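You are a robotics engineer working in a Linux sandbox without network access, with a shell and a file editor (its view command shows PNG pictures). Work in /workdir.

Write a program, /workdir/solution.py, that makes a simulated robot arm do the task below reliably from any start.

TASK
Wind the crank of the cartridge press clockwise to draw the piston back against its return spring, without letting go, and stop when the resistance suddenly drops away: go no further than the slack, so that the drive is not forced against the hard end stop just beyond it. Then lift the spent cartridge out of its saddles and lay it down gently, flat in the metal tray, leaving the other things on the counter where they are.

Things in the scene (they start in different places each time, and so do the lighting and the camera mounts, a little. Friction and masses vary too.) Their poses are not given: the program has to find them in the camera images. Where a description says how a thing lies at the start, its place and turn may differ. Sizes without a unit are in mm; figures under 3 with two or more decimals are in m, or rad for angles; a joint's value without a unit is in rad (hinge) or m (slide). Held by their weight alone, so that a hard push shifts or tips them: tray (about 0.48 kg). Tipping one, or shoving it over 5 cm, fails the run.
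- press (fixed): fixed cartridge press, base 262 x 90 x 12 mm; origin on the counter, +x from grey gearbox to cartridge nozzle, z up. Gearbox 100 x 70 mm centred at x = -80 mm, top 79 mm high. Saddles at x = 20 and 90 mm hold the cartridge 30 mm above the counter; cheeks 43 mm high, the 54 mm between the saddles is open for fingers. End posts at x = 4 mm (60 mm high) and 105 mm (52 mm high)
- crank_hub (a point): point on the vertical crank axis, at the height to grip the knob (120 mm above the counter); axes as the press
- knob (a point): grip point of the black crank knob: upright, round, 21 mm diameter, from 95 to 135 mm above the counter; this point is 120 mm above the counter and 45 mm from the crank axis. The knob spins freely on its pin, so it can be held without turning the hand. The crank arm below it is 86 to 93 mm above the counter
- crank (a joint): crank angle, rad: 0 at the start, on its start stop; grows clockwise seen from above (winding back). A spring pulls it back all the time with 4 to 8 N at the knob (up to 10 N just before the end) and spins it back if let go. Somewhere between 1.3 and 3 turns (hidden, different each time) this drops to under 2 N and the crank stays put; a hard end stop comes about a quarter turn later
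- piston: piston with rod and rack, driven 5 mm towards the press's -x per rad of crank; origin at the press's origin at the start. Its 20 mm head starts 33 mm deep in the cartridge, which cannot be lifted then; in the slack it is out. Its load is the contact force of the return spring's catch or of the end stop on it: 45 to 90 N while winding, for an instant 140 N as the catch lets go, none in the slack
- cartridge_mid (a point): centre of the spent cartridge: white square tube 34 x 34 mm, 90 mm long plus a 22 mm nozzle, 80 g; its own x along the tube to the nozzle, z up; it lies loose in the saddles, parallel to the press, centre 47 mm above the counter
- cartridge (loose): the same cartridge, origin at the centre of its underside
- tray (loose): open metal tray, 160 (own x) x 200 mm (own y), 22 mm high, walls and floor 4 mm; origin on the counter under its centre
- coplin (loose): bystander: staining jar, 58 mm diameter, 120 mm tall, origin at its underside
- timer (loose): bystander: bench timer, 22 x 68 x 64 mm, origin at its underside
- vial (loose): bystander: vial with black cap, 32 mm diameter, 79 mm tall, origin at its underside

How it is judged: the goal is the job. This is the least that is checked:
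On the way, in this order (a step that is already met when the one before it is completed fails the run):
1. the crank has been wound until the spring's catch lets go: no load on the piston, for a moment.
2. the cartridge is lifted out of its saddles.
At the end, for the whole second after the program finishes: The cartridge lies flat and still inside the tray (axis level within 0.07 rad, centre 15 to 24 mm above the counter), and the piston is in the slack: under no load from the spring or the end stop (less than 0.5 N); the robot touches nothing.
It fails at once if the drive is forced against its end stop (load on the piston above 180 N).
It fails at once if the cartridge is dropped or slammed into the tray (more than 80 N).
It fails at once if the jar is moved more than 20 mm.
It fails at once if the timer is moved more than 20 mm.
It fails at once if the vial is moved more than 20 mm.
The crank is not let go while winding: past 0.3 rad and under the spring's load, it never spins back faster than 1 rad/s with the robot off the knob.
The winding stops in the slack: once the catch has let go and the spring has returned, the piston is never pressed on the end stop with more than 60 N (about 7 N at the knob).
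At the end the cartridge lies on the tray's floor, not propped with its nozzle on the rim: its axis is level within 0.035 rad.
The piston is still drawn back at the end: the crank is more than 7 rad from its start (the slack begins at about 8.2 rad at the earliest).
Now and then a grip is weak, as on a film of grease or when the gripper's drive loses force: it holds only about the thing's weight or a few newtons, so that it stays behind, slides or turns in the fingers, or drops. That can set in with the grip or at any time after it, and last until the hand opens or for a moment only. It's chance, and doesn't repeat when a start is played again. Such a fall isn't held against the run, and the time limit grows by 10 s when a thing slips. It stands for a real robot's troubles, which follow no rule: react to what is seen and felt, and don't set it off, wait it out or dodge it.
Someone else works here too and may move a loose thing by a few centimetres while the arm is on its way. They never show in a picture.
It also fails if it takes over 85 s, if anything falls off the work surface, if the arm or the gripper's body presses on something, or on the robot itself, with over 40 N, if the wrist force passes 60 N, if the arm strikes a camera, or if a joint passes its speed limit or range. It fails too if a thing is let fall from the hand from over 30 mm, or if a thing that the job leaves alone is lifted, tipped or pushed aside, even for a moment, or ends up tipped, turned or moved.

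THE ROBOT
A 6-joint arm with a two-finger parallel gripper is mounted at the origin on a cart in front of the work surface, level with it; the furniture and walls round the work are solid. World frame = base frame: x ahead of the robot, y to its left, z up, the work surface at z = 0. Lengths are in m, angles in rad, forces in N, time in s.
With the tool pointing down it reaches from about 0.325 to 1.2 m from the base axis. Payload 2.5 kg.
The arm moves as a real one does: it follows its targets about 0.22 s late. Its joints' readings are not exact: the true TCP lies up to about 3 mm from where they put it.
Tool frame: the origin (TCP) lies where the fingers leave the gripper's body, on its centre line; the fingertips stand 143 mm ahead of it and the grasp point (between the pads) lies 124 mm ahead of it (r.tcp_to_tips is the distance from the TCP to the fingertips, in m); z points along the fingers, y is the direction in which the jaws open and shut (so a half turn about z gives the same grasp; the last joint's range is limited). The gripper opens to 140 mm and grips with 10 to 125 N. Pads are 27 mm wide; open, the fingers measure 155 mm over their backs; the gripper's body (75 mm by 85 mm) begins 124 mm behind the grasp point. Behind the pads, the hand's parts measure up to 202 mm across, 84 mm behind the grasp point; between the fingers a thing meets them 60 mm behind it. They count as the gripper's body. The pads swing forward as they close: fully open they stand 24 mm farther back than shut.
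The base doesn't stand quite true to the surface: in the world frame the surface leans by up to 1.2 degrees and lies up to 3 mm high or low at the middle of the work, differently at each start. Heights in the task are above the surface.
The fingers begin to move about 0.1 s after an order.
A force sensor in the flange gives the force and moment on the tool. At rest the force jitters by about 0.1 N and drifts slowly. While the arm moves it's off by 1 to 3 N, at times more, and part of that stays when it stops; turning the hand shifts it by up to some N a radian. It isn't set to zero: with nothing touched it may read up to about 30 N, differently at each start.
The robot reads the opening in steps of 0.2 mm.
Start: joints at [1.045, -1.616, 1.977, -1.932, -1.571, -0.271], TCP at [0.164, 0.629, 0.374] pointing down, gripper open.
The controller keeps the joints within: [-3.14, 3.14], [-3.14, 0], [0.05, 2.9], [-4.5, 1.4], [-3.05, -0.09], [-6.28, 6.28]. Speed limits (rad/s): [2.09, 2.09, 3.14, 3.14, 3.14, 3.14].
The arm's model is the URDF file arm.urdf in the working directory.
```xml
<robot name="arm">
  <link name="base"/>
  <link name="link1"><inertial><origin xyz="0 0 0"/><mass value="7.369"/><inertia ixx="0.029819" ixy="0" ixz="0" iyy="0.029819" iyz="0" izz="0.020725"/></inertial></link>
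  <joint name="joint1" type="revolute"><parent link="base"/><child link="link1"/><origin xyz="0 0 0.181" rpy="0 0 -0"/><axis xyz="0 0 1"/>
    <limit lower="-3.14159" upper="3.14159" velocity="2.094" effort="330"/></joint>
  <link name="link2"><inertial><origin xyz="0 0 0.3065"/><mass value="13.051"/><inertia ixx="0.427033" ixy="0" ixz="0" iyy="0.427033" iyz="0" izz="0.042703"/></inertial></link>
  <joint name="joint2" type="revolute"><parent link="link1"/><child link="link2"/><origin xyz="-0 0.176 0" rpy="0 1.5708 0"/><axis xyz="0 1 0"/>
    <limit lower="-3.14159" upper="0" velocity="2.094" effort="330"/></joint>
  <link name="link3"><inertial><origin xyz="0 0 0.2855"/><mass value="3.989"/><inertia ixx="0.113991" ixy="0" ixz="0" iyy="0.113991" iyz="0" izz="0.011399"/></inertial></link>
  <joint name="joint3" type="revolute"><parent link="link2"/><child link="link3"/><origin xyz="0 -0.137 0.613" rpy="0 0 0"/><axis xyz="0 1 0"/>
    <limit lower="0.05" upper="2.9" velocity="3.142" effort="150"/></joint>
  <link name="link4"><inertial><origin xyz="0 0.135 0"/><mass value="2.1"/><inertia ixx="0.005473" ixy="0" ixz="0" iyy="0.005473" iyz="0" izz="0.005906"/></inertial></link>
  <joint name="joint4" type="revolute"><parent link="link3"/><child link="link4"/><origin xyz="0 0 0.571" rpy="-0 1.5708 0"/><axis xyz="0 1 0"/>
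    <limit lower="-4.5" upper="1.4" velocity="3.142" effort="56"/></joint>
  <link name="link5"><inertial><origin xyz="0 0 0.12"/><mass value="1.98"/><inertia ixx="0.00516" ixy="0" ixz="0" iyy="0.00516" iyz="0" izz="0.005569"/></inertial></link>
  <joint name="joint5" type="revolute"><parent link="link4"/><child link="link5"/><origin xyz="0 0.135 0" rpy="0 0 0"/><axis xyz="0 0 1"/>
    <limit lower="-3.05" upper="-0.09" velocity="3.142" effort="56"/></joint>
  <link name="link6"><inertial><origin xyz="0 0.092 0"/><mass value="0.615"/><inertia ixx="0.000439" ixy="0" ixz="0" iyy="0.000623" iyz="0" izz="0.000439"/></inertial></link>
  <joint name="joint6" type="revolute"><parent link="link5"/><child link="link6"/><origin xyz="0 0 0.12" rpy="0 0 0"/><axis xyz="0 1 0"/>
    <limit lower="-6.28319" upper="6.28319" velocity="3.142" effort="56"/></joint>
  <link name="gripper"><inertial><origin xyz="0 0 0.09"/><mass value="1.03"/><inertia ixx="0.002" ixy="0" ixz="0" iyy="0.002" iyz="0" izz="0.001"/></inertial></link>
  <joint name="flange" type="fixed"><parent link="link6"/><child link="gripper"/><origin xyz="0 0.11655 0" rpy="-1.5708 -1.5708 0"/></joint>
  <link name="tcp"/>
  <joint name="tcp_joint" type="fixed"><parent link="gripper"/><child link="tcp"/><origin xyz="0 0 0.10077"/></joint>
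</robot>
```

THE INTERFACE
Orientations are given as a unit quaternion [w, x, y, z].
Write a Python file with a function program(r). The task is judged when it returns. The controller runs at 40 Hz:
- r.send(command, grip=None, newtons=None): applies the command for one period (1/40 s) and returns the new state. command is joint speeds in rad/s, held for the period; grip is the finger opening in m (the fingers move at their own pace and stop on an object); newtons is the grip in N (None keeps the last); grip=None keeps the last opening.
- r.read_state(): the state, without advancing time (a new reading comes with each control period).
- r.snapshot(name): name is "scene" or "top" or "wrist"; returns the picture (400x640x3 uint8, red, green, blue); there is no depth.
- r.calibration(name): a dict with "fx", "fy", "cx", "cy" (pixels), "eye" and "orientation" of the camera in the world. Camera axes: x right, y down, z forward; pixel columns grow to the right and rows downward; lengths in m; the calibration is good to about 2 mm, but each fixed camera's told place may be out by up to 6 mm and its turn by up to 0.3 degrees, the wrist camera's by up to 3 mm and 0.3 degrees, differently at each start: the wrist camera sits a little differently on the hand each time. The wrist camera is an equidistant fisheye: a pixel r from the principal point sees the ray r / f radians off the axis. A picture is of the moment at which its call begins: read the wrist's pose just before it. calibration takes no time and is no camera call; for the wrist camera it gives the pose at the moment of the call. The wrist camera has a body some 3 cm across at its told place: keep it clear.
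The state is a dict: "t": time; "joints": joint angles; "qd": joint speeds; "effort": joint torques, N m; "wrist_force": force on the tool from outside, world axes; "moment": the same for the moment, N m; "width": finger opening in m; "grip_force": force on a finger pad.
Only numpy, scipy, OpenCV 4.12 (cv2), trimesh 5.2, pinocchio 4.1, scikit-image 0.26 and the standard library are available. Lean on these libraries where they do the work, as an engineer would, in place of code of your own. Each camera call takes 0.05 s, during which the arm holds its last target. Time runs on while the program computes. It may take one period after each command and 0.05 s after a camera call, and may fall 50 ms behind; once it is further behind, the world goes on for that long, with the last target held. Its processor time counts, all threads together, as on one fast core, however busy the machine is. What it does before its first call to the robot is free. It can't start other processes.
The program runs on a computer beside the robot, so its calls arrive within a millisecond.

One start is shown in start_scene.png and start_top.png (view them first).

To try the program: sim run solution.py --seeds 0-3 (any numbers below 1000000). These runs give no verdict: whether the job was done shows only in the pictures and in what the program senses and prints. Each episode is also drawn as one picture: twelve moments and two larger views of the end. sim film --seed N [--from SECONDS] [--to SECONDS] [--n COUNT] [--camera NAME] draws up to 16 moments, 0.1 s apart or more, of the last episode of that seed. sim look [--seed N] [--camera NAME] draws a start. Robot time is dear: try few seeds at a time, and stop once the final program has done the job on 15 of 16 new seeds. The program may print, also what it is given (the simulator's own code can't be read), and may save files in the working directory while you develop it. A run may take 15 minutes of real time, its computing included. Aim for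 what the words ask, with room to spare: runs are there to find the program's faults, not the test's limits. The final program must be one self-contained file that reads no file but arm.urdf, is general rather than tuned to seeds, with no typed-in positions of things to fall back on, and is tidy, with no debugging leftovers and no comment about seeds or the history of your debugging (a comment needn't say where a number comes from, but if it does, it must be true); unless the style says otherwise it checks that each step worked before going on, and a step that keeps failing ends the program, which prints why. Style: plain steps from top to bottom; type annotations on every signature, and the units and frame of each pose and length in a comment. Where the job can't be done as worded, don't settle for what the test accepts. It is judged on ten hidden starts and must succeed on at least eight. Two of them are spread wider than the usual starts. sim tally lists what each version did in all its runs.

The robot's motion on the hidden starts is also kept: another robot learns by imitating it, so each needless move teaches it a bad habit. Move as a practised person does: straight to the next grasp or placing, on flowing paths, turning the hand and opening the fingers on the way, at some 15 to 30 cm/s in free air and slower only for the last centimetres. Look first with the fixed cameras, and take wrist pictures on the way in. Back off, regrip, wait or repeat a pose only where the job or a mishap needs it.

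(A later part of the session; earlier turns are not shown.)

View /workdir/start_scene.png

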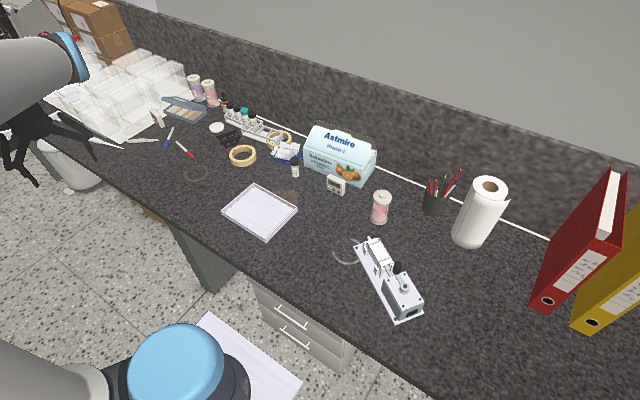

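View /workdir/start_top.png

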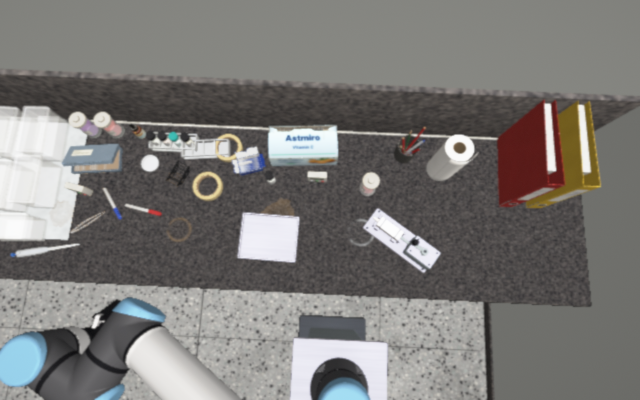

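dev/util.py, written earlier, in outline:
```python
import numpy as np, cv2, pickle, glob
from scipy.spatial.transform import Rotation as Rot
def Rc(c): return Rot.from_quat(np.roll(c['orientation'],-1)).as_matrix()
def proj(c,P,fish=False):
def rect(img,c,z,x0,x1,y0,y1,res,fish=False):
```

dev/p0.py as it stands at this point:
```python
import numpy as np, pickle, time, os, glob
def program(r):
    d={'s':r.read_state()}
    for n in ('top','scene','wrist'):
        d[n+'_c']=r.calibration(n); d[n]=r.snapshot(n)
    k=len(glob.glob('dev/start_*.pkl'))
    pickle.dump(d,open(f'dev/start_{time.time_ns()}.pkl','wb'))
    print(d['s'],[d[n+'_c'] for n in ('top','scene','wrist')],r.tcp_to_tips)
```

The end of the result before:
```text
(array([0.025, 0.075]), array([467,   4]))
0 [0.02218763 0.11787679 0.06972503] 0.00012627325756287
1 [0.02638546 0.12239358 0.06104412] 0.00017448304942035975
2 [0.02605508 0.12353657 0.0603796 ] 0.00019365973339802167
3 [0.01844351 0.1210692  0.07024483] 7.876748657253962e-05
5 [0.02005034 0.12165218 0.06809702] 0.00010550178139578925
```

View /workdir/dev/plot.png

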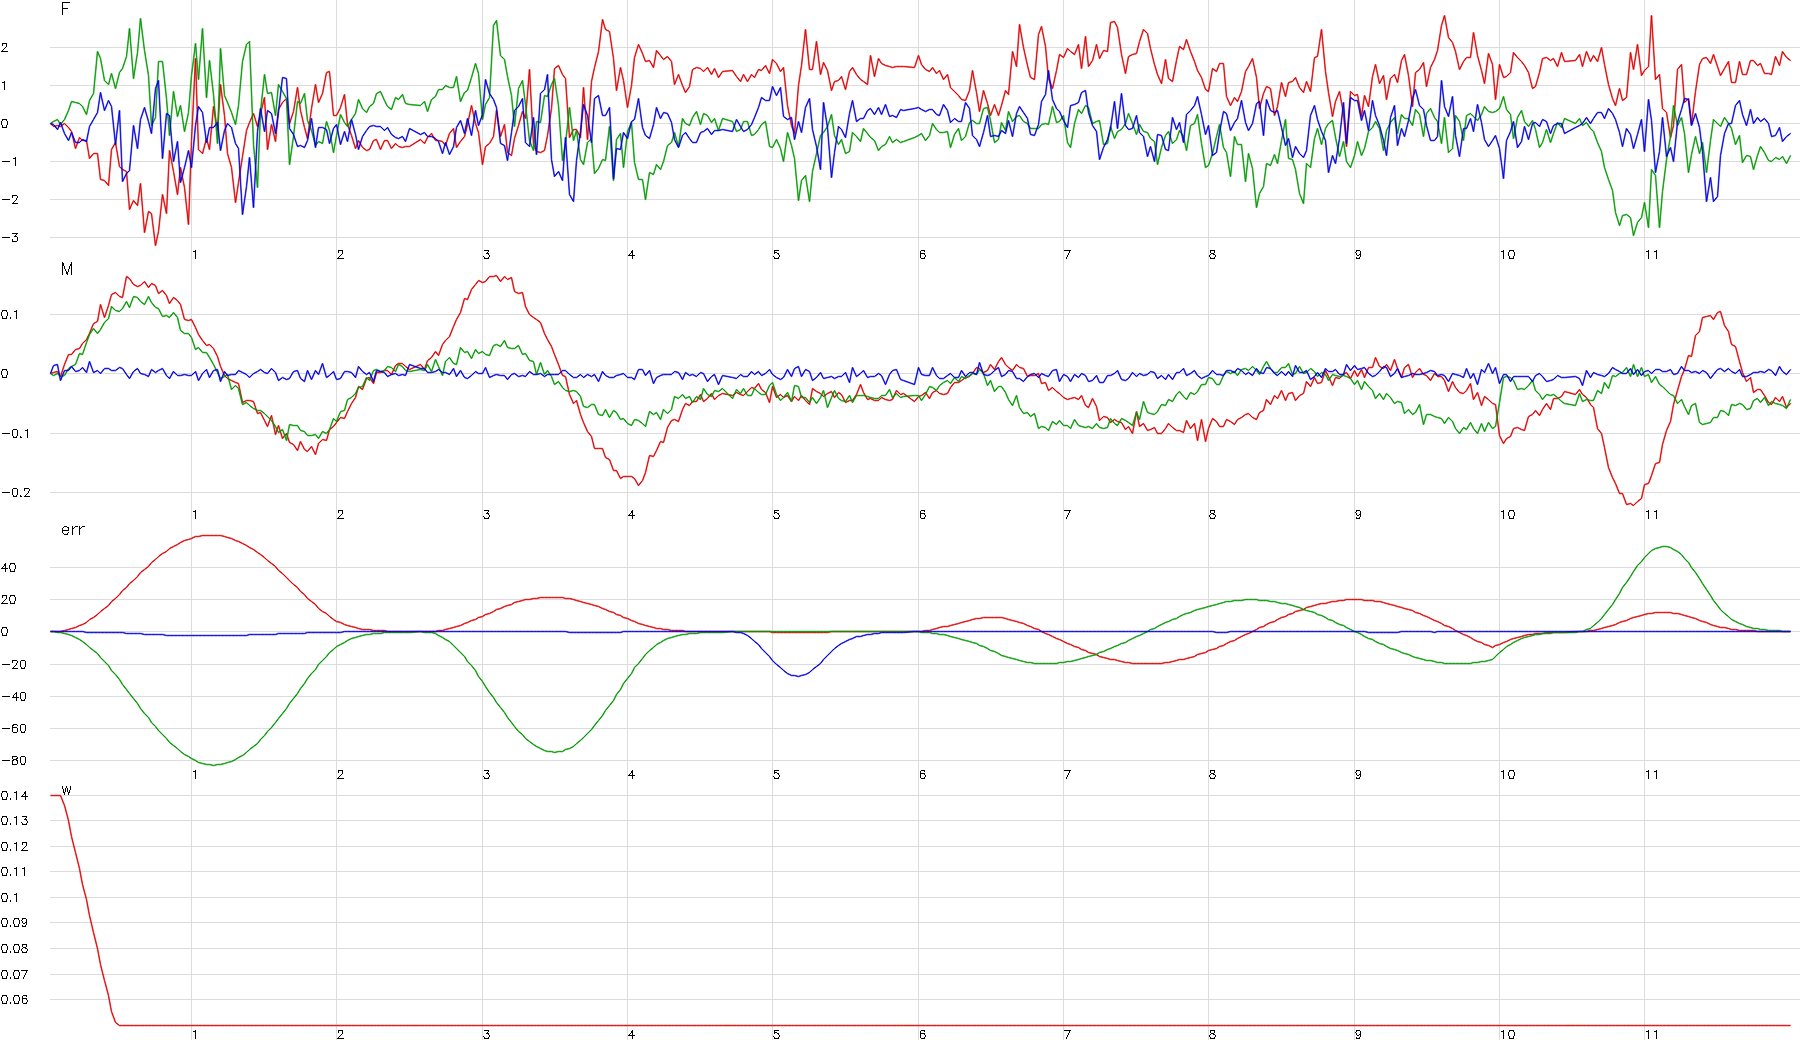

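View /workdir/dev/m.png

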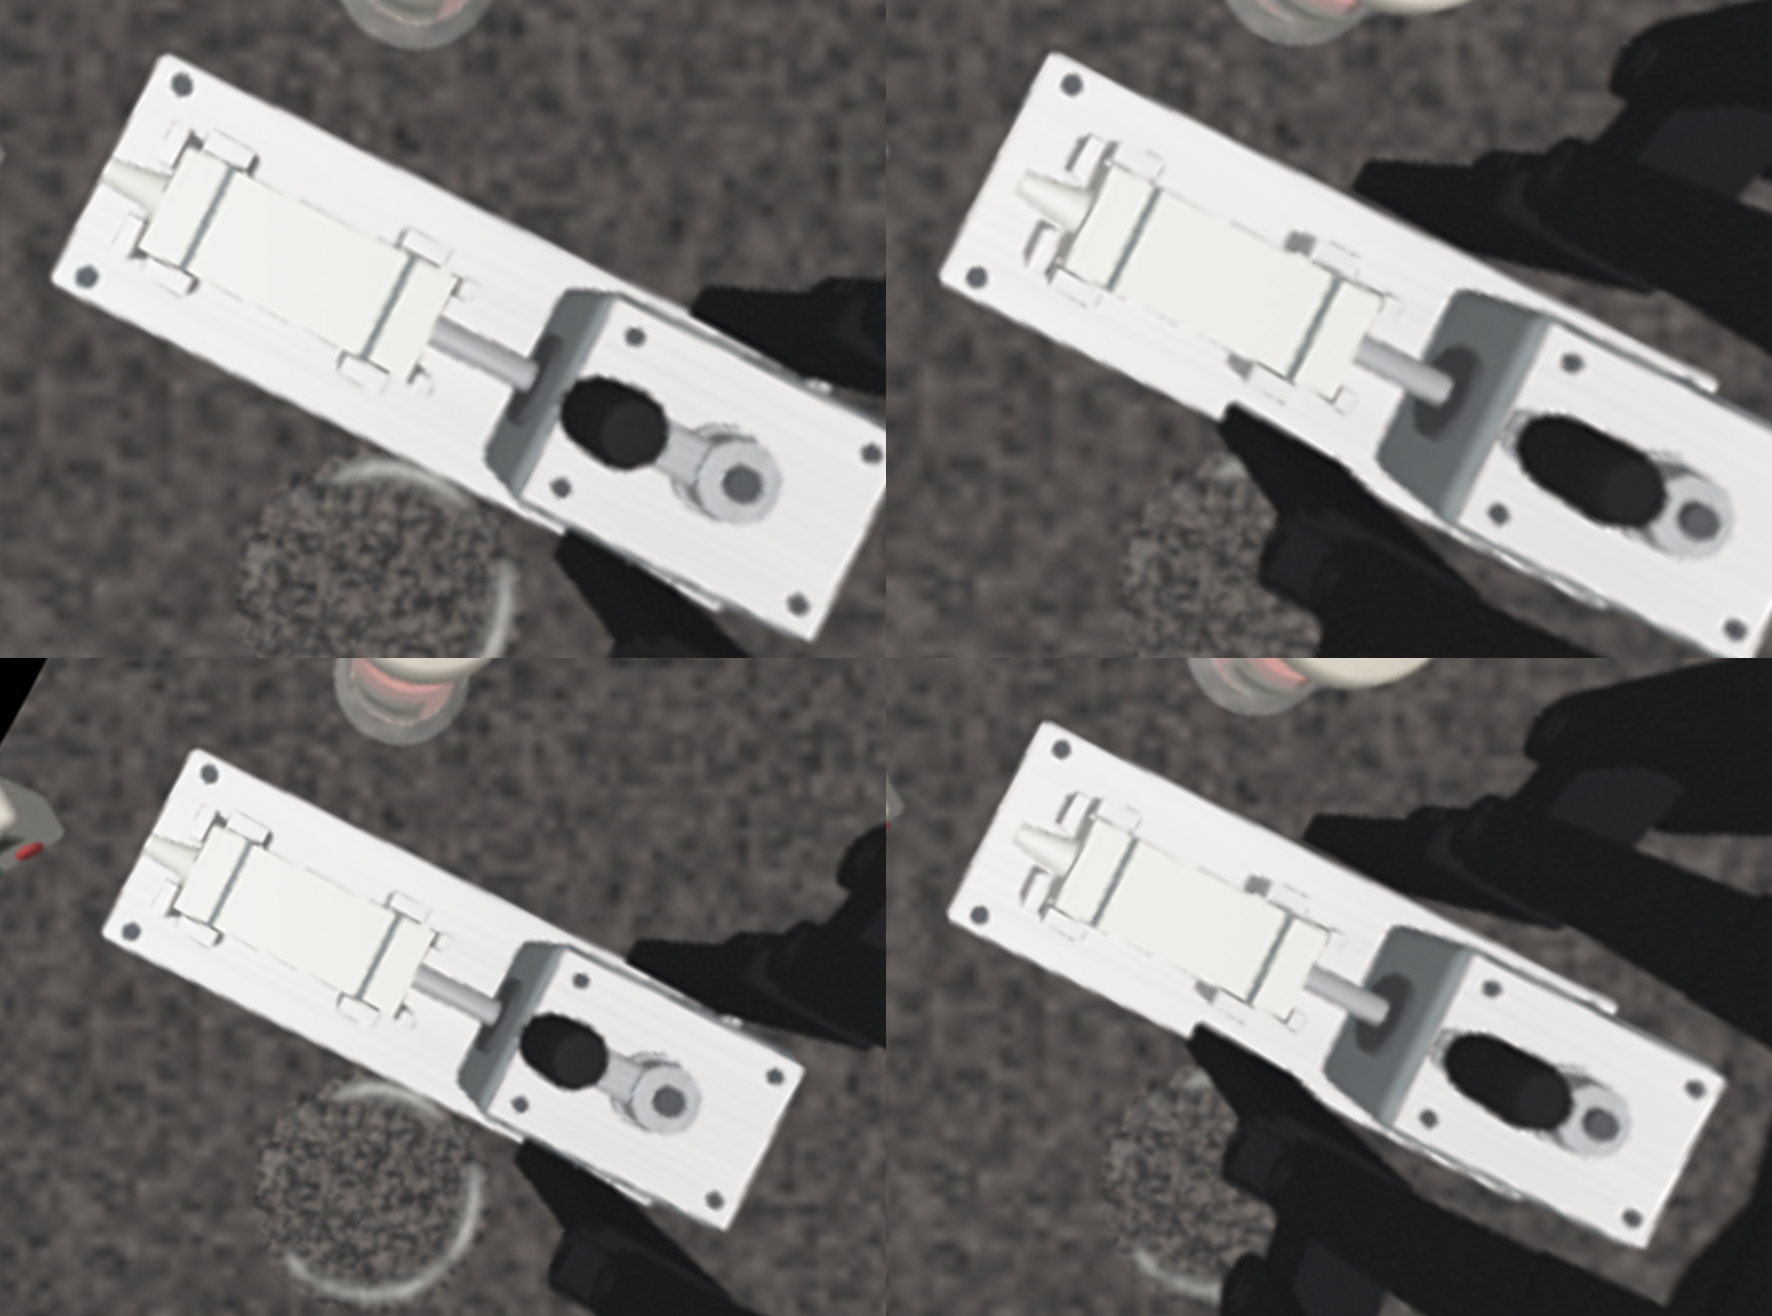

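```bash
cd /workdir/dev; cat > tri.py <<'E'
from util import *
from scipy.optimize import least_squares
from scipy import ndimage as ni
log,pics=pickle.load(open('p1.pkl','rb'))
# hand-picked in the 1.5x montage
pts={1:[(1382,113),(1466,108),(1403,299),(1463,296),(1410,385),(1466,383),(1436,350)],
2:[(414,701),(508,695),(438,920),(508,916),(446,1018),(511,1015),(476,980)],
3:[(1321,636),(1413,627),(1332,836),(1403,831),(1343,944),(1411,941),(1368,894)],
4:[(415,1413),(509,1407),(440,1635),(506,1631),(450,1711),(509,1709),(477,1689)]}
P=[]
for k in range(7):
    obs=[]
    for i in pts:
        u=(np.array(pts[i][k])-[960*(i%2),600*(i//2)]+.5)/1.5-.5
        g=pics[i][2].mean(2)
        for _ in range(4):
            Y,X=np.mgrid[:400,:640]; d=np.hypot(X-u[0],Y-u[1]); R=6.5 if k==6 else 4.6
            w=np.clip(np.median(g[(d>R-1)&(d<R+.5)])-g-15,0,None)*(d<R); u=np.array([(w*X).sum(),(w*Y).sum()])/w.sum()
        obs.append((pics[i][1],u))
    s=least_squares(lambda p:np.concatenate([proj(c,p,True)-u for c,u in obs]),[.6,-.1,.05]); P.append(s.x); print(s.x*1e3,np.abs(s.fun).max())
P=np.array(P); o=P[2:6].mean(0); ex=P[:2].mean(0)-o; ex[2]=0; ex/=np.linalg.norm(ex); ey=np.cross([0,0,1],ex); R=np.c_[ex,ey,[0,0,1]]
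print(np.degrees(np.arctan2(ex[1],ex[0]))); print(((P-o)@R+[-.08,0,.079])*1e3)
org=o-R@[-.08,0,.079]; print(org)
out=[]
for z,i in ((.012,2),(.079,2),(.064,4),(.135,2)):
    X,Y=np.meshgrid(np.arange(-.15,.15,.0002),np.arange(.05,-.05,-.0002)); uv=proj(pics[i][1],np.stack([X,Y,X*0+z],-1)@R.T+org,True).astype(np.float32)
    im=cv2.remap(pics[i][2],uv[...,0],uv[...,1],cv2.INTER_CUBIC)
    for x in range(-150,150,10): cv2.line(im,(5*x+750,240),(5*x+750,260),(255,0,0)); cv2.putText(im,str(x),(5*x+740,275),0,.35,(255,0,0))
    out.append(im)
cv2.imwrite('m.png',np.vstack(out)[...,::-1])
E
python tri.py; cd ..; sim run dev/p0.py --seeds 2-13 | grep -c ran
```

View /workdir/dev/m.png

```text
[633.15145427  38.47735815  17.28352915] 0.49848163072681473
[699.58037657   5.68073761  16.86731241] 0.598646330871702
[ 574.88591844 -112.84610383   76.77011237] 3.262128075439648
[ 617.05202661 -133.01811815   79.81456274] 0.6646821725420864
[ 540.58255059 -179.7072087    80.3017459 ] 0.6755611821525349
[ 583.41108328 -201.1812626    79.34537978] 0.7086814918849882
[ 578.74514113 -156.74154859   98.12569331] 0.6762829715337375
63.95020065268522
[[ 119.1274313    37.04164712   17.22557895]
 [ 118.83493718  -37.04164712   16.80936221]
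 [ -42.41092443   22.93411585   76.71216217]
 [ -42.01637981  -23.8070349    79.75661254]
 [-117.54418833   24.39049697   80.2437957 ]
 [-118.02850742  -23.51757792   79.28742959]
 [ -80.15236303    0.19016099   98.06774312]]
[ 6.14115069e-01 -8.48151580e-02  5.79501972e-05]
12
```

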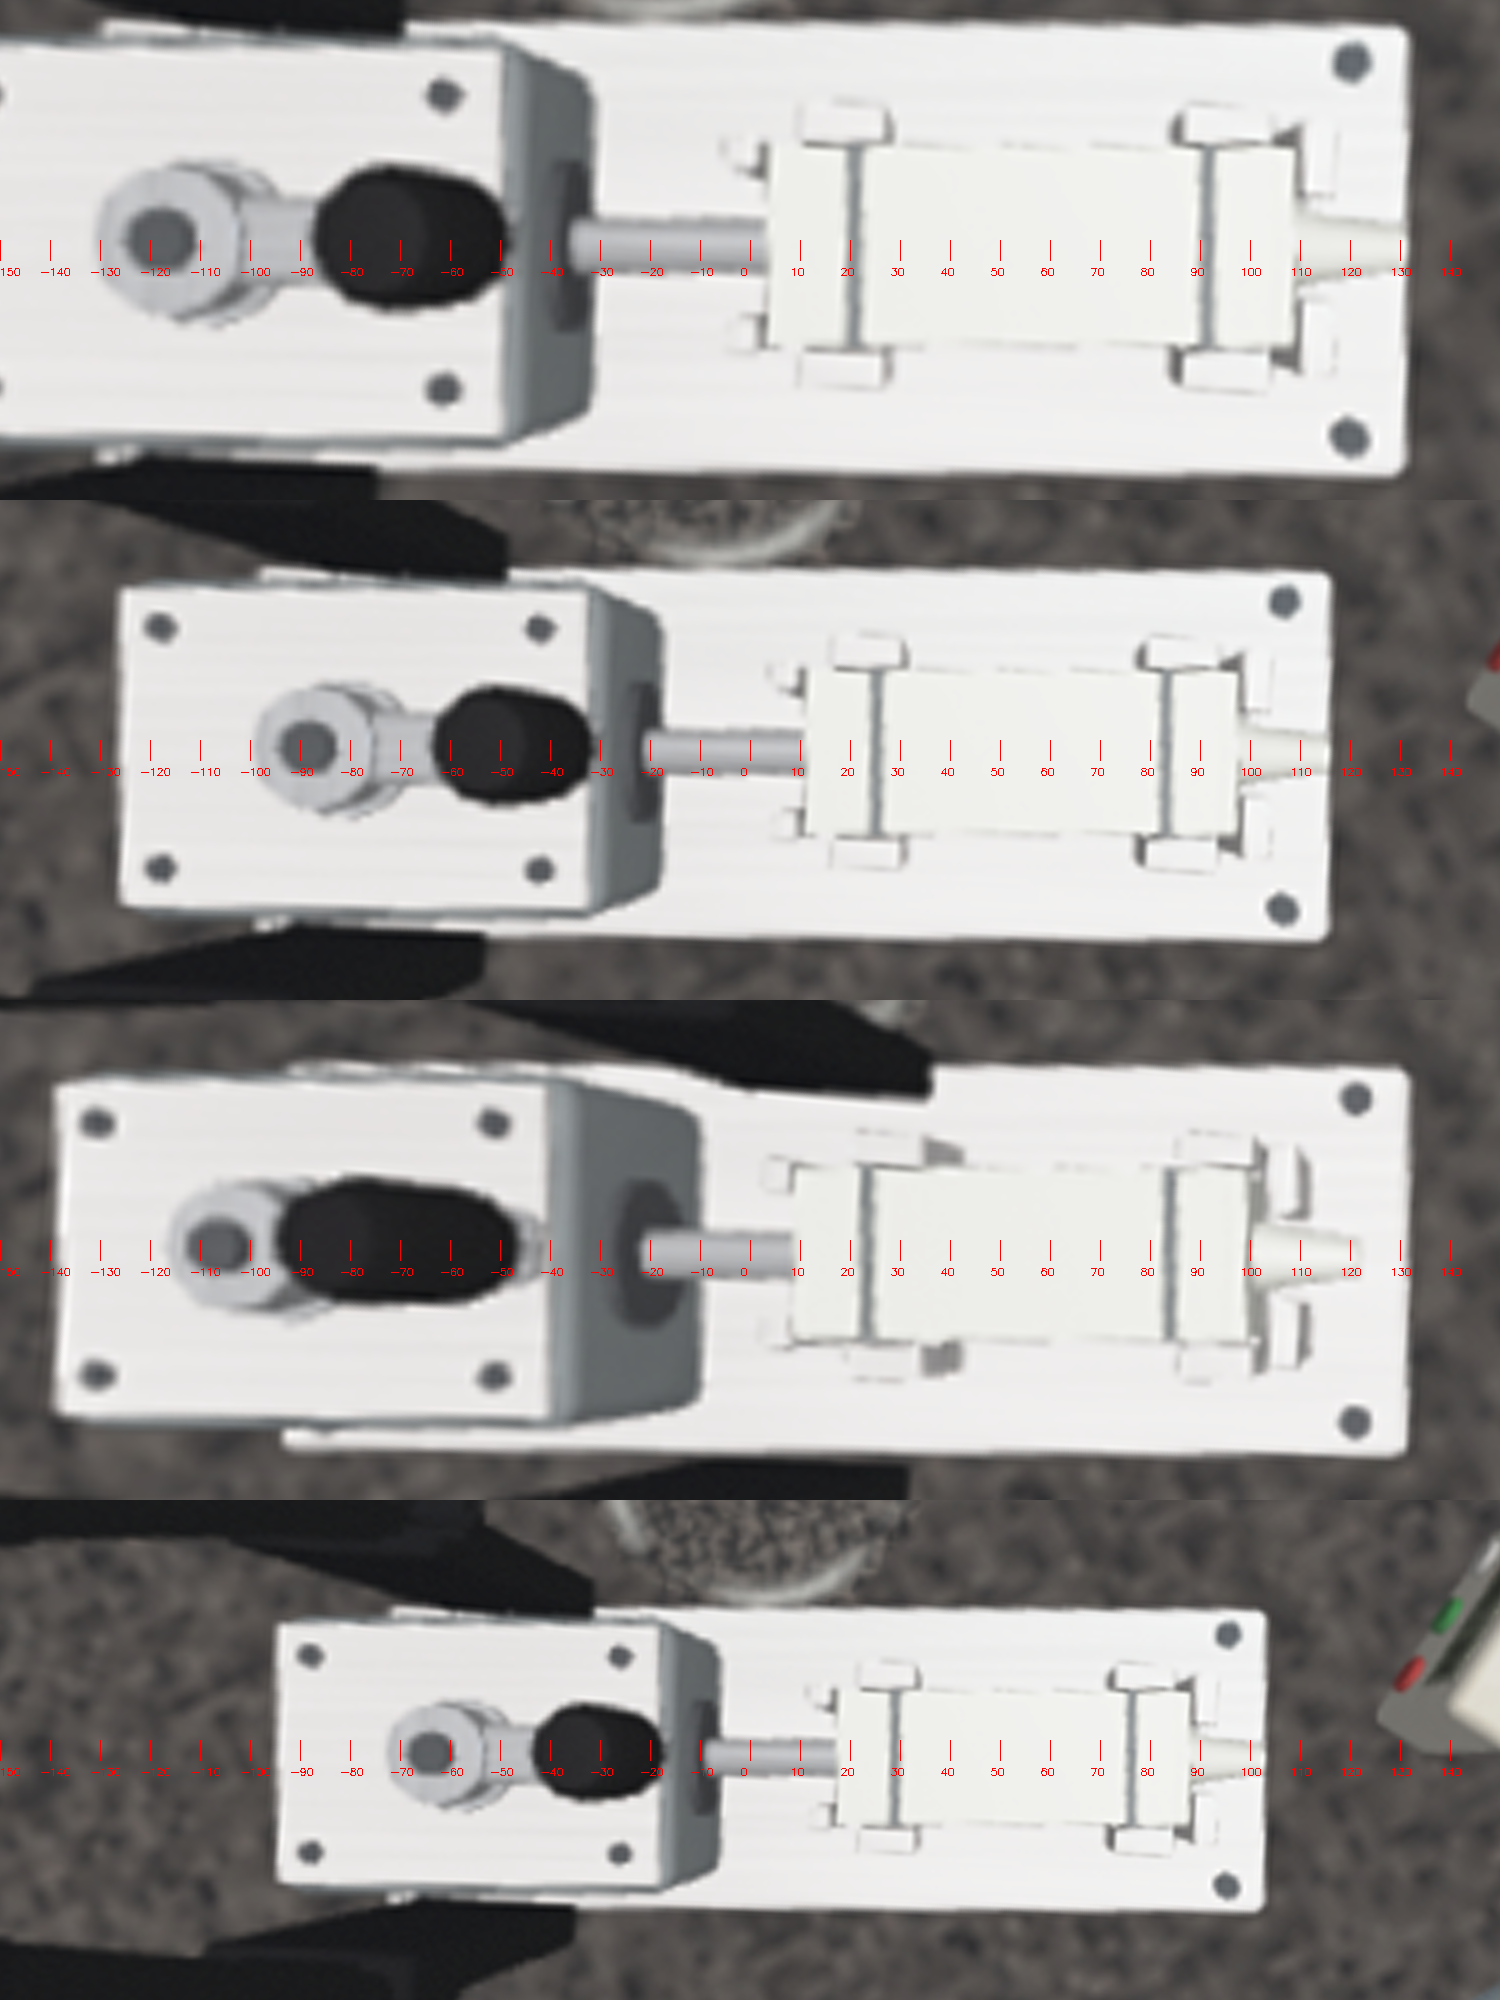

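```bash
cd /workdir; cat > dev/part1.py <<'E'
"""Wind the cartridge press back into its slack, then lay the spent cartridge in the tray.

Lengths are in m, angles in rad, forces in N and times in s. Points are in the world
frame unless a comment names another. A hand pose is [x, y, z, yaw]: the grasp point in
the world frame and the heading of the tool's x axis, with the fingers pointing down.
"""
from __future__ import annotations

from dataclasses import dataclass
from typing import Any, Callable

import cv2
import numpy as np
import pinocchio as pin
from scipy.ndimage import gaussian_filter1d, map_coordinates
from scipy.optimize import least_squares
from scipy.spatial.transform import Rotation

cv2.setNumThreads(1)

# Press, in m in its own frame. The screw heads were measured in wrist pictures.
PRESS_BASE = (0.262, 0.090)
PRESS_BASE_TOP = 0.012
SCREWS = np.array([[0.120, 0.0375, 0.0135], [0.120, -0.0375, 0.0135],
                   [-0.042, 0.024, 0.080], [-0.042, -0.024, 0.080],
                   [-0.118, 0.024, 0.080], [-0.118, -0.024, 0.080], [-0.080, 0.0, 0.0975]])
HUB = np.array([-0.080, 0.0, 0.120])
SADDLED = np.array([0.0545, 0.0, 0.047])  # the cartridge's centre in its saddles
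CRANK_RADIUS = 0.045
KNOB_DIAMETER = 0.021

# Tray and cartridge, in m in their own frames.
TRAY_SIZE = (0.200, 0.160)  # x is taken along the tray's long side
TRAY_RIM = 0.022
TRAY_FLOOR = 0.004
TUBE_SIDE = 0.034
TUBE_LENGTH = 0.090
NOZZLE_LENGTH = 0.022
BAND_OFFSET = 0.030  # the two grey bands lie this far either side of the tube's centre

# Robot.
DT = 1 / 40
GRASP_DEPTH = 0.124  # m from the TCP to the grasp point, along the tool's z
LAG_POLES = (0.12, 0.065)  # s, time constants of the arm's measured lag
FINGER_ROW = 212  # the fingers show only below this row of a wrist picture
UP = np.array([0.0, 0.0, 1.0])


class StepFailed(Exception):
    """A step could not be completed; the message says why."""


def wrap(angle: float, period: float = 2 * np.pi) -> float:
    """The equivalent of an angle (rad) that is nearest to zero."""
    return (angle + period / 2) % period - period / 2


def heading(angle: float) -> np.ndarray:
    """The level unit vector at an angle (rad) anticlockwise from x."""
    return np.array([np.cos(angle), np.sin(angle), 0.0])


@dataclass
class Frame:
    """A thing's pose: origin (m, world), yaw (rad) and lean about its own x and y (rad)."""
    origin: np.ndarray
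    yaw: float
    lean: tuple[float, float] = (0.0, 0.0)

    def at(self, points: np.ndarray) -> np.ndarray:
        """World positions (m) of points given in this frame (m)."""
        turn = Rotation.from_euler("xyz", [*self.lean, self.yaw]).as_matrix()
        return np.asarray(points) @ turn.T + self.origin


# ---------------------------------------------------------------- seeing

class View:
    """One grey picture with the pose of the camera that took it."""

    def __init__(self, r: Any, name: str) -> None:
        self.lens = r.calibration(name)
        self.grey = cv2.cvtColor(r.snapshot(name), cv2.COLOR_RGB2GRAY).astype(np.float32)
        self.on_wrist = name == "wrist"
        self.eye = np.asarray(self.lens["eye"])  # m, world
        self.axes = Rotation.from_quat(np.roll(self.lens["orientation"], -1)).as_matrix()

    def project(self, points: np.ndarray) -> np.ndarray:
        """Pixels (column, row) of world points (m)."""
        p = (points - self.eye) @ self.axes
        if self.on_wrist:
            off_axis = np.maximum(np.hypot(p[..., 0], p[..., 1]), 1e-9)
            scale = np.arctan2(off_axis, p[..., 2]) / off_axis
        else:
            scale = 1 / p[..., 2]
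        return np.stack([self.lens["cx"] + self.lens["fx"] * p[..., 0] * scale,
                         self.lens["cy"] + self.lens["fy"] * p[..., 1] * scale], axis=-1)

    def sample(self, points: np.ndarray, above_fingers: bool = False) -> np.ndarray:
        """Grey levels at world points (m); NaN where the picture does not show them."""
        pixels = self.project(points)
        image = self.grey[:FINGER_ROW] if above_fingers and self.on_wrist else self.grey
        return map_coordinates(image, [pixels[..., 1], pixels[..., 0]], order=1, cval=np.nan)


def ground_grid(centre: np.ndarray, reach: tuple[float, float], cell: float) -> np.ndarray:
    """A level grid of world points (m) about a centre; rows run along y, columns along x."""
    x, y = np.meshgrid(np.arange(-reach[0], reach[0], cell), np.arange(-reach[1], reach[1], cell))
    return centre + np.stack([x, y, np.zeros_like(x)], axis=-1)


def find_plate(views: list[View], size: tuple[float, float], centre: np.ndarray,
               reach: tuple[float, float], yaws: np.ndarray) -> tuple[Frame, float]:
    """Find a low, bright rectangle of a size (m) on the dark counter, within reach (m) of a
    world point. Returns its frame on the counter and a score of 1 for a perfect match."""
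    cell, border = 0.005, 0.015
    radius = np.hypot(*size) / 2 + border
    grid = ground_grid(centre + PRESS_BASE_TOP * UP, (reach[0] + radius, reach[1] + radius), cell)
    bright = np.zeros(grid.shape[:2], np.float32)
    for view in views:
        grey = view.sample(grid, above_fingers=True)
        dark, light = np.nanpercentile(grey, [25, 97])
        level = np.clip((grey - dark) / (0.7 * (light - dark)), 0, 1)
        bright += np.nan_to_num(level - 0.5) / len(views)
    half = int(radius / cell)
    x, y = np.meshgrid(*[np.arange(-half, half + 1) * cell] * 2)
    best = (Frame(centre, 0.0), -np.inf)
    for yaw in yaws:
        outside = np.maximum(np.abs(x * np.cos(yaw) + y * np.sin(yaw)) - size[0] / 2,
                             np.abs(y * np.cos(yaw) - x * np.sin(yaw)) - size[1] / 2)
        inside = np.clip(0.5 - outside / cell, 0, 1)
        ring = np.clip(0.5 - (outside - border) / cell, 0, 1) - inside
        pattern = (inside / inside.sum() - ring / ring.sum()).astype(np.float32)
        _, score, _, (col, row) = cv2.minMaxLoc(cv2.matchTemplate(bright, pattern, cv2.TM_CCORR))
        if score > best[1]:
            best = (Frame(grid[row + half, col + half] - PRESS_BASE_TOP * UP, float(yaw)), score)
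    return best


def survey(r: Any) -> tuple[Frame, Frame, float]:
    """The press, the tray and the knob's bearing (rad, press frame), from the fixed cameras."""
    views = [View(r, "top"), View(r, "scene")]
    ahead, reach = np.array([0.65, 0.0, 0.0]), (0.30, 0.65)  # m, the counter within arm's reach
    found = []
    for name, size in (("press", PRESS_BASE), ("tray", TRAY_SIZE)):
        rough, _ = find_plate(views, size, ahead, reach, np.radians(np.arange(0, 180, 6)))
        fine, score = find_plate(views[:1], size, rough.origin, (0.02, 0.02),
                                 rough.yaw + np.radians(np.arange(-6, 7)))
        if score < 0.55:
            raise StepFailed(f"the {name} is not to be seen on the counter")
        found.append(fine)
    press, tray = found

    # The gearbox and the knob make their end of the press the darker one.
    gearbox = ground_grid(np.array([-0.070, 0.0, 0.060]), (0.05, 0.03), 0.004)
    either_way = [press, Frame(press.origin, press.yaw - np.pi)]
    press = min(either_way, key=lambda f: sum(np.nanmean(v.sample(f.at(gearbox))) for v in views))
    return press, tray, find_knob(views, press, np.radians(np.arange(-180, 180, 4)))


def knob_point(bearing: float) -> np.ndarray:
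    """The knob's grip point (m, press frame) at a bearing (rad anticlockwise from the press's x)."""
    return HUB + CRANK_RADIUS * heading(bearing)


def find_knob(views: list[View], press: Frame, bearings: np.ndarray) -> float:
    """The one of the bearings (rad, press frame) at which the knob's outline is blackest."""
    shell = np.array([0.5 * KNOB_DIAMETER * heading(a) + z * UP
                      for a in np.linspace(0, 2 * np.pi, 16, endpoint=False)
                      for z in (-0.015, -0.005, 0.005, 0.012)])  # m, about the grip point
    points = press.at(np.array([knob_point(b) + shell for b in bearings]))
    return float(bearings[np.argmin(sum(np.nanmean(v.sample(points), axis=1) for v in views))])


def refine_press(view: View, rough: Frame) -> Frame | None:
    """The press's pose from its dark screw heads in a wrist picture; None if too few show."""
    kernel = cv2.getStructuringElement(cv2.MORPH_ELLIPSE, (13, 13))
    grey = view.grey.astype(np.uint8)
    spots = cv2.morphologyEx(grey, cv2.MORPH_BLACKHAT, kernel).astype(np.float32)
    soft = cv2.GaussianBlur(spots, (0, 0), 2.0)

    # Slide and turn the whole pattern onto the spots.
    shifts = ground_grid(np.zeros(3), (0.018, 0.018), 0.0015).reshape(-1, 1, 3)
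    trials = np.concatenate([Frame(rough.origin, rough.yaw + turn).at(SCREWS) + shifts
                             for turn in np.radians(np.arange(-5, 6))])
    pixels = view.project(trials)
    hits = map_coordinates(soft, [pixels[..., 1], pixels[..., 0]], order=1)
    guesses = pixels[np.argmax(np.sqrt(hits).sum(axis=1))]

    # Take the centre of the spot next to each guess.
    _, labels, stats, _ = cv2.connectedComponentsWithStats((spots > 0.3 * soft.max()).astype(np.uint8))
    screws, seen = [], []
    for screw, (col, row) in zip(SCREWS, np.round(guesses).astype(int)):
        near = labels[max(row - 3, 0):row + 4, max(col - 3, 0):col + 4]
        if not near.any():
            continue
        label = np.bincount(near[near > 0]).argmax()
        left, top, wide, high, area = stats[label]
        if area < 8 or max(wide, high) > min(14, 1.6 * min(wide, high)):
            continue
        box = np.s_[top:top + high, left:left + wide]
        m = cv2.moments(spots[box] * (labels[box] == label))
        screws.append(screw)
        seen.append([left + m["m10"] / m["m00"], top + m["m01"] / m["m00"]])
    if len(screws) < 5:
        return None

    def misfit(p: np.ndarray) -> np.ndarray:
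        error = view.project(Frame(p[:3], p[3], (p[4], p[5])).at(np.array(screws))) - seen
        return np.concatenate([error.ravel(), p[4:] / 0.03, [(p[2] - rough.origin[2]) / 0.02]])

    fit = least_squares(misfit, [*rough.origin, rough.yaw, 0, 0], loss="soft_l1", f_scale=0.5,
                        x_scale=0.01, max_nfev=15)
    if np.median(np.abs(fit.fun)) > 0.7:
        return None
    return Frame(fit.x[:3], fit.x[3], (fit.x[4], fit.x[5]))


def refine_tray(view: View, rough: Frame) -> Frame | None:
    """The tray's pose from the outer edge of its rim in a wrist picture; None if too little shows."""
    tray, score = find_plate([view], TRAY_SIZE, rough.origin, (0.07, 0.07),
                             rough.yaw + np.radians(np.arange(-24, 25, 4)))
    if score < 0.2:
        return None
    half = np.array([*TRAY_SIZE, 0.0]) / 2
    sides = np.repeat(np.arange(4), 12)
    normals = np.array([heading(side * np.pi / 2) for side in sides])  # tray frame
    along = np.cross(UP, normals) * np.tile(np.linspace(-0.8, 0.8, 12), 4)[:, None]
    rim = (normals + along) * half + TRAY_RIM * UP

    # Across each side, the rim ends at the outermost sharp fall in brightness.
    steps = np.arange(-0.018, 0.018, 0.0005)
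    lines = tray.at(rim[:, None] + steps[:, None] * normals[:, None])
    grey = view.sample(lines, above_fingers=True)
    fall = -gaussian_filter1d(grey, 1.5, axis=1, order=1)
    edges, used = [], []
    for i in np.flatnonzero(np.isfinite(grey).all(axis=1)):
        f = fall[i]
        peaks = np.flatnonzero((f[1:-1] >= f[:-2]) & (f[1:-1] > f[2:]) & (f[1:-1] > max(8, 0.55 * f.max())))
        if len(peaks):
            edges.append(lines[i, peaks[-1] + 1])
            used.append(i)
    counts = np.bincount(sides[used], minlength=4) >= 3
    if not (counts[1] and counts[3] and (counts[0] or counts[2])):
        return None
    rays, normals = np.array(edges) - view.eye, normals[used]

    def misfit(p: np.ndarray) -> np.ndarray:
        on_rim = view.eye + rays * ((p[2] + TRAY_RIM - view.eye[2]) / rays[:, 2:])
        outward = Frame(np.zeros(3), p[3]).at(normals)
        return ((on_rim - p[:3]) * outward).sum(axis=1) - np.abs(normals) @ half

    fit = least_squares(misfit, [*tray.origin, tray.yaw], loss="cauchy", f_scale=0.001,
                        x_scale=0.01, max_nfev=25)
    if np.median(np.abs(fit.fun)) > 0.001 or abs(fit.x[2]) > 0.02:
        return None
    return Frame(fit.x[:3], fit.x[3])
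E
cd dev; cat > t1.py <<'E'
from util import *; import time, part1 as S
class Fake:
    def __init__(s,d): s.d=d
    def calibration(s,n): return s.d[n+'_c']
    def snapshot(s,n): return s.d[n]
if __name__=='__main__':
  o=[]; orig=S.find_plate
  def fp(*a):
    x=orig(*a); print('%.2f'%x[1],end=' '); return x
  S.find_plate=fp
  for i,f in enumerate(sorted(glob.glob('start_*.pkl'))):
    d=pickle.load(open(f,'rb')); t=time.process_time(); p,tr,b=S.survey(Fake(d)); t=time.process_time()-t
    print(i,p.origin.round(3),round(np.degrees(p.yaw)),tr.origin.round(3),round(np.degrees(tr.yaw)),round(np.degrees(b)),round(t,2))
    if i==0: p0,t0=p,tr
    im=d['top'].copy(); im=cv2.resize(im,None,fx=2,fy=2,interpolation=cv2.INTER_CUBIC)
    for fr,sz in((p,S.PRESS_BASE),(tr,S.TRAY_SIZE)):
        c=np.array([[1,1],[1,-1],[-1,-1],[-1,1]])*np.array(sz)/2
        cv2.polylines(im,[(proj(d['top_c'],fr.at(np.c_[c,[.012]*4]))*2+1).astype(np.int32)],True,(255,0,0))
    cv2.circle(im,(proj(d['top_c'],p.at(S.knob_point(b)))*2+1).astype(int),3,(0,255,0),-1)
    o.append(im[220:600,400:1000])
  o.append(o[0]*0); cv2.imwrite('m.png',np.vstack([np.hstack(o[i:i+3]) for i in range(0,15,3)])[...,::-1])
  log,pics=pickle.load(open('p1.pkl','rb'))
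  for s,c,im in pics:
    v=S.View(Fake({'wrist':im,'wrist_c':c}),'wrist'); t=time.process_time(); p=S.refine_press(v,p0); print(p,time.process_time()-t)
    if p: print(np.degrees(S.find_knob([v],p,np.radians(np.arange(-20,20,.5)))))
    t=time.process_time(); print(S.refine_tray(v,t0),time.process_time()-t)
E
OMP_NUM_THREADS=1 python t1.py
```

View /workdir/dev/m.png

```text
0.49 0.67 0.60 0.72 0 [ 0.618 -0.082  0.   ] -117 [0.499 0.299 0.   ] 78 48 0.06
0.47 0.72 0.63 0.77 1 [0.613 0.028 0.   ] 129 [0.484 0.329 0.   ] 88 0 0.05
0.48 0.63 0.61 0.75 2 [ 0.618 -0.052  0.   ] -102 [0.504 0.339 0.   ] 95 104 0.05
0.55 0.73 0.63 0.77 3 [ 0.573 -0.042  0.   ] -114 [0.454 0.404 0.   ] 101 60 0.05
0.45 0.62 0.64 0.78 4 [ 0.618 -0.162  0.   ] 95 [0.444 0.364 0.   ] 106 -84 0.05
0.48 0.66 0.65 0.77 5 [ 0.598 -0.112  0.   ] 88 [0.489 0.369 0.   ] 85 -96 0.05
0.51 0.67 0.64 0.78 6 [ 0.603 -0.087  0.   ] -114 [0.424 0.394 0.   ] 92 60 0.05
0.48 0.70 0.63 0.77 7 [ 0.543 -0.072  0.   ] 107 [0.404 0.424 0.   ] 99 -68 0.05
0.56 0.73 0.60 0.77 8 [ 0.448 -0.047  0.   ] 77 [0.444 0.279 0.   ] 87 -104 0.05
0.44 0.60 0.64 0.77 9 [ 0.658 -0.157  0.   ] -102 [0.534 0.224 0.   ] 100 100 0.05
0.52 0.70 0.67 0.80 10 [ 0.608 -0.127  0.   ] -135 [0.434 0.254 0.   ] 100 84 0.05
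0.55 0.68 0.57 0.74 11 [ 0.528 -0.177  0.   ] 50 [0.449 0.294 0.   ] 105 -116 0.05
0.59 0.72 0.61 0.78 12 [ 0.458 -0.092  0.   ] -102 [0.494 0.279 0.   ] 88 76 0.05
0.52 0.77 0.61 0.77 13 [0.478 0.018 0.   ] -94 [0.449 0.304 0.   ] 87 92 0.05
None 0.007739243000000062
0.71 Frame(origin=array([0.49375204, 0.29719146, 0.0070484 ]), yaw=np.float64(1.3860937757121015), lean=(0.0, 0.0)) 0.01404758500000014
None 0.0056090930000001205
0.43 None 0.008149023000000089
None 0.005532722000000101
0.36 None 0.007910302999999841
None 0.0053473120000000485
0.21 None 0.007678332999999871
None 0.00558060199999999
0.56 Frame(origin=array([0.49094267, 0.28759655, 0.00927295]), yaw=np.float64(1.3879261019384586), lean=(0.0, 0.0)) 0.011510954999999878
```

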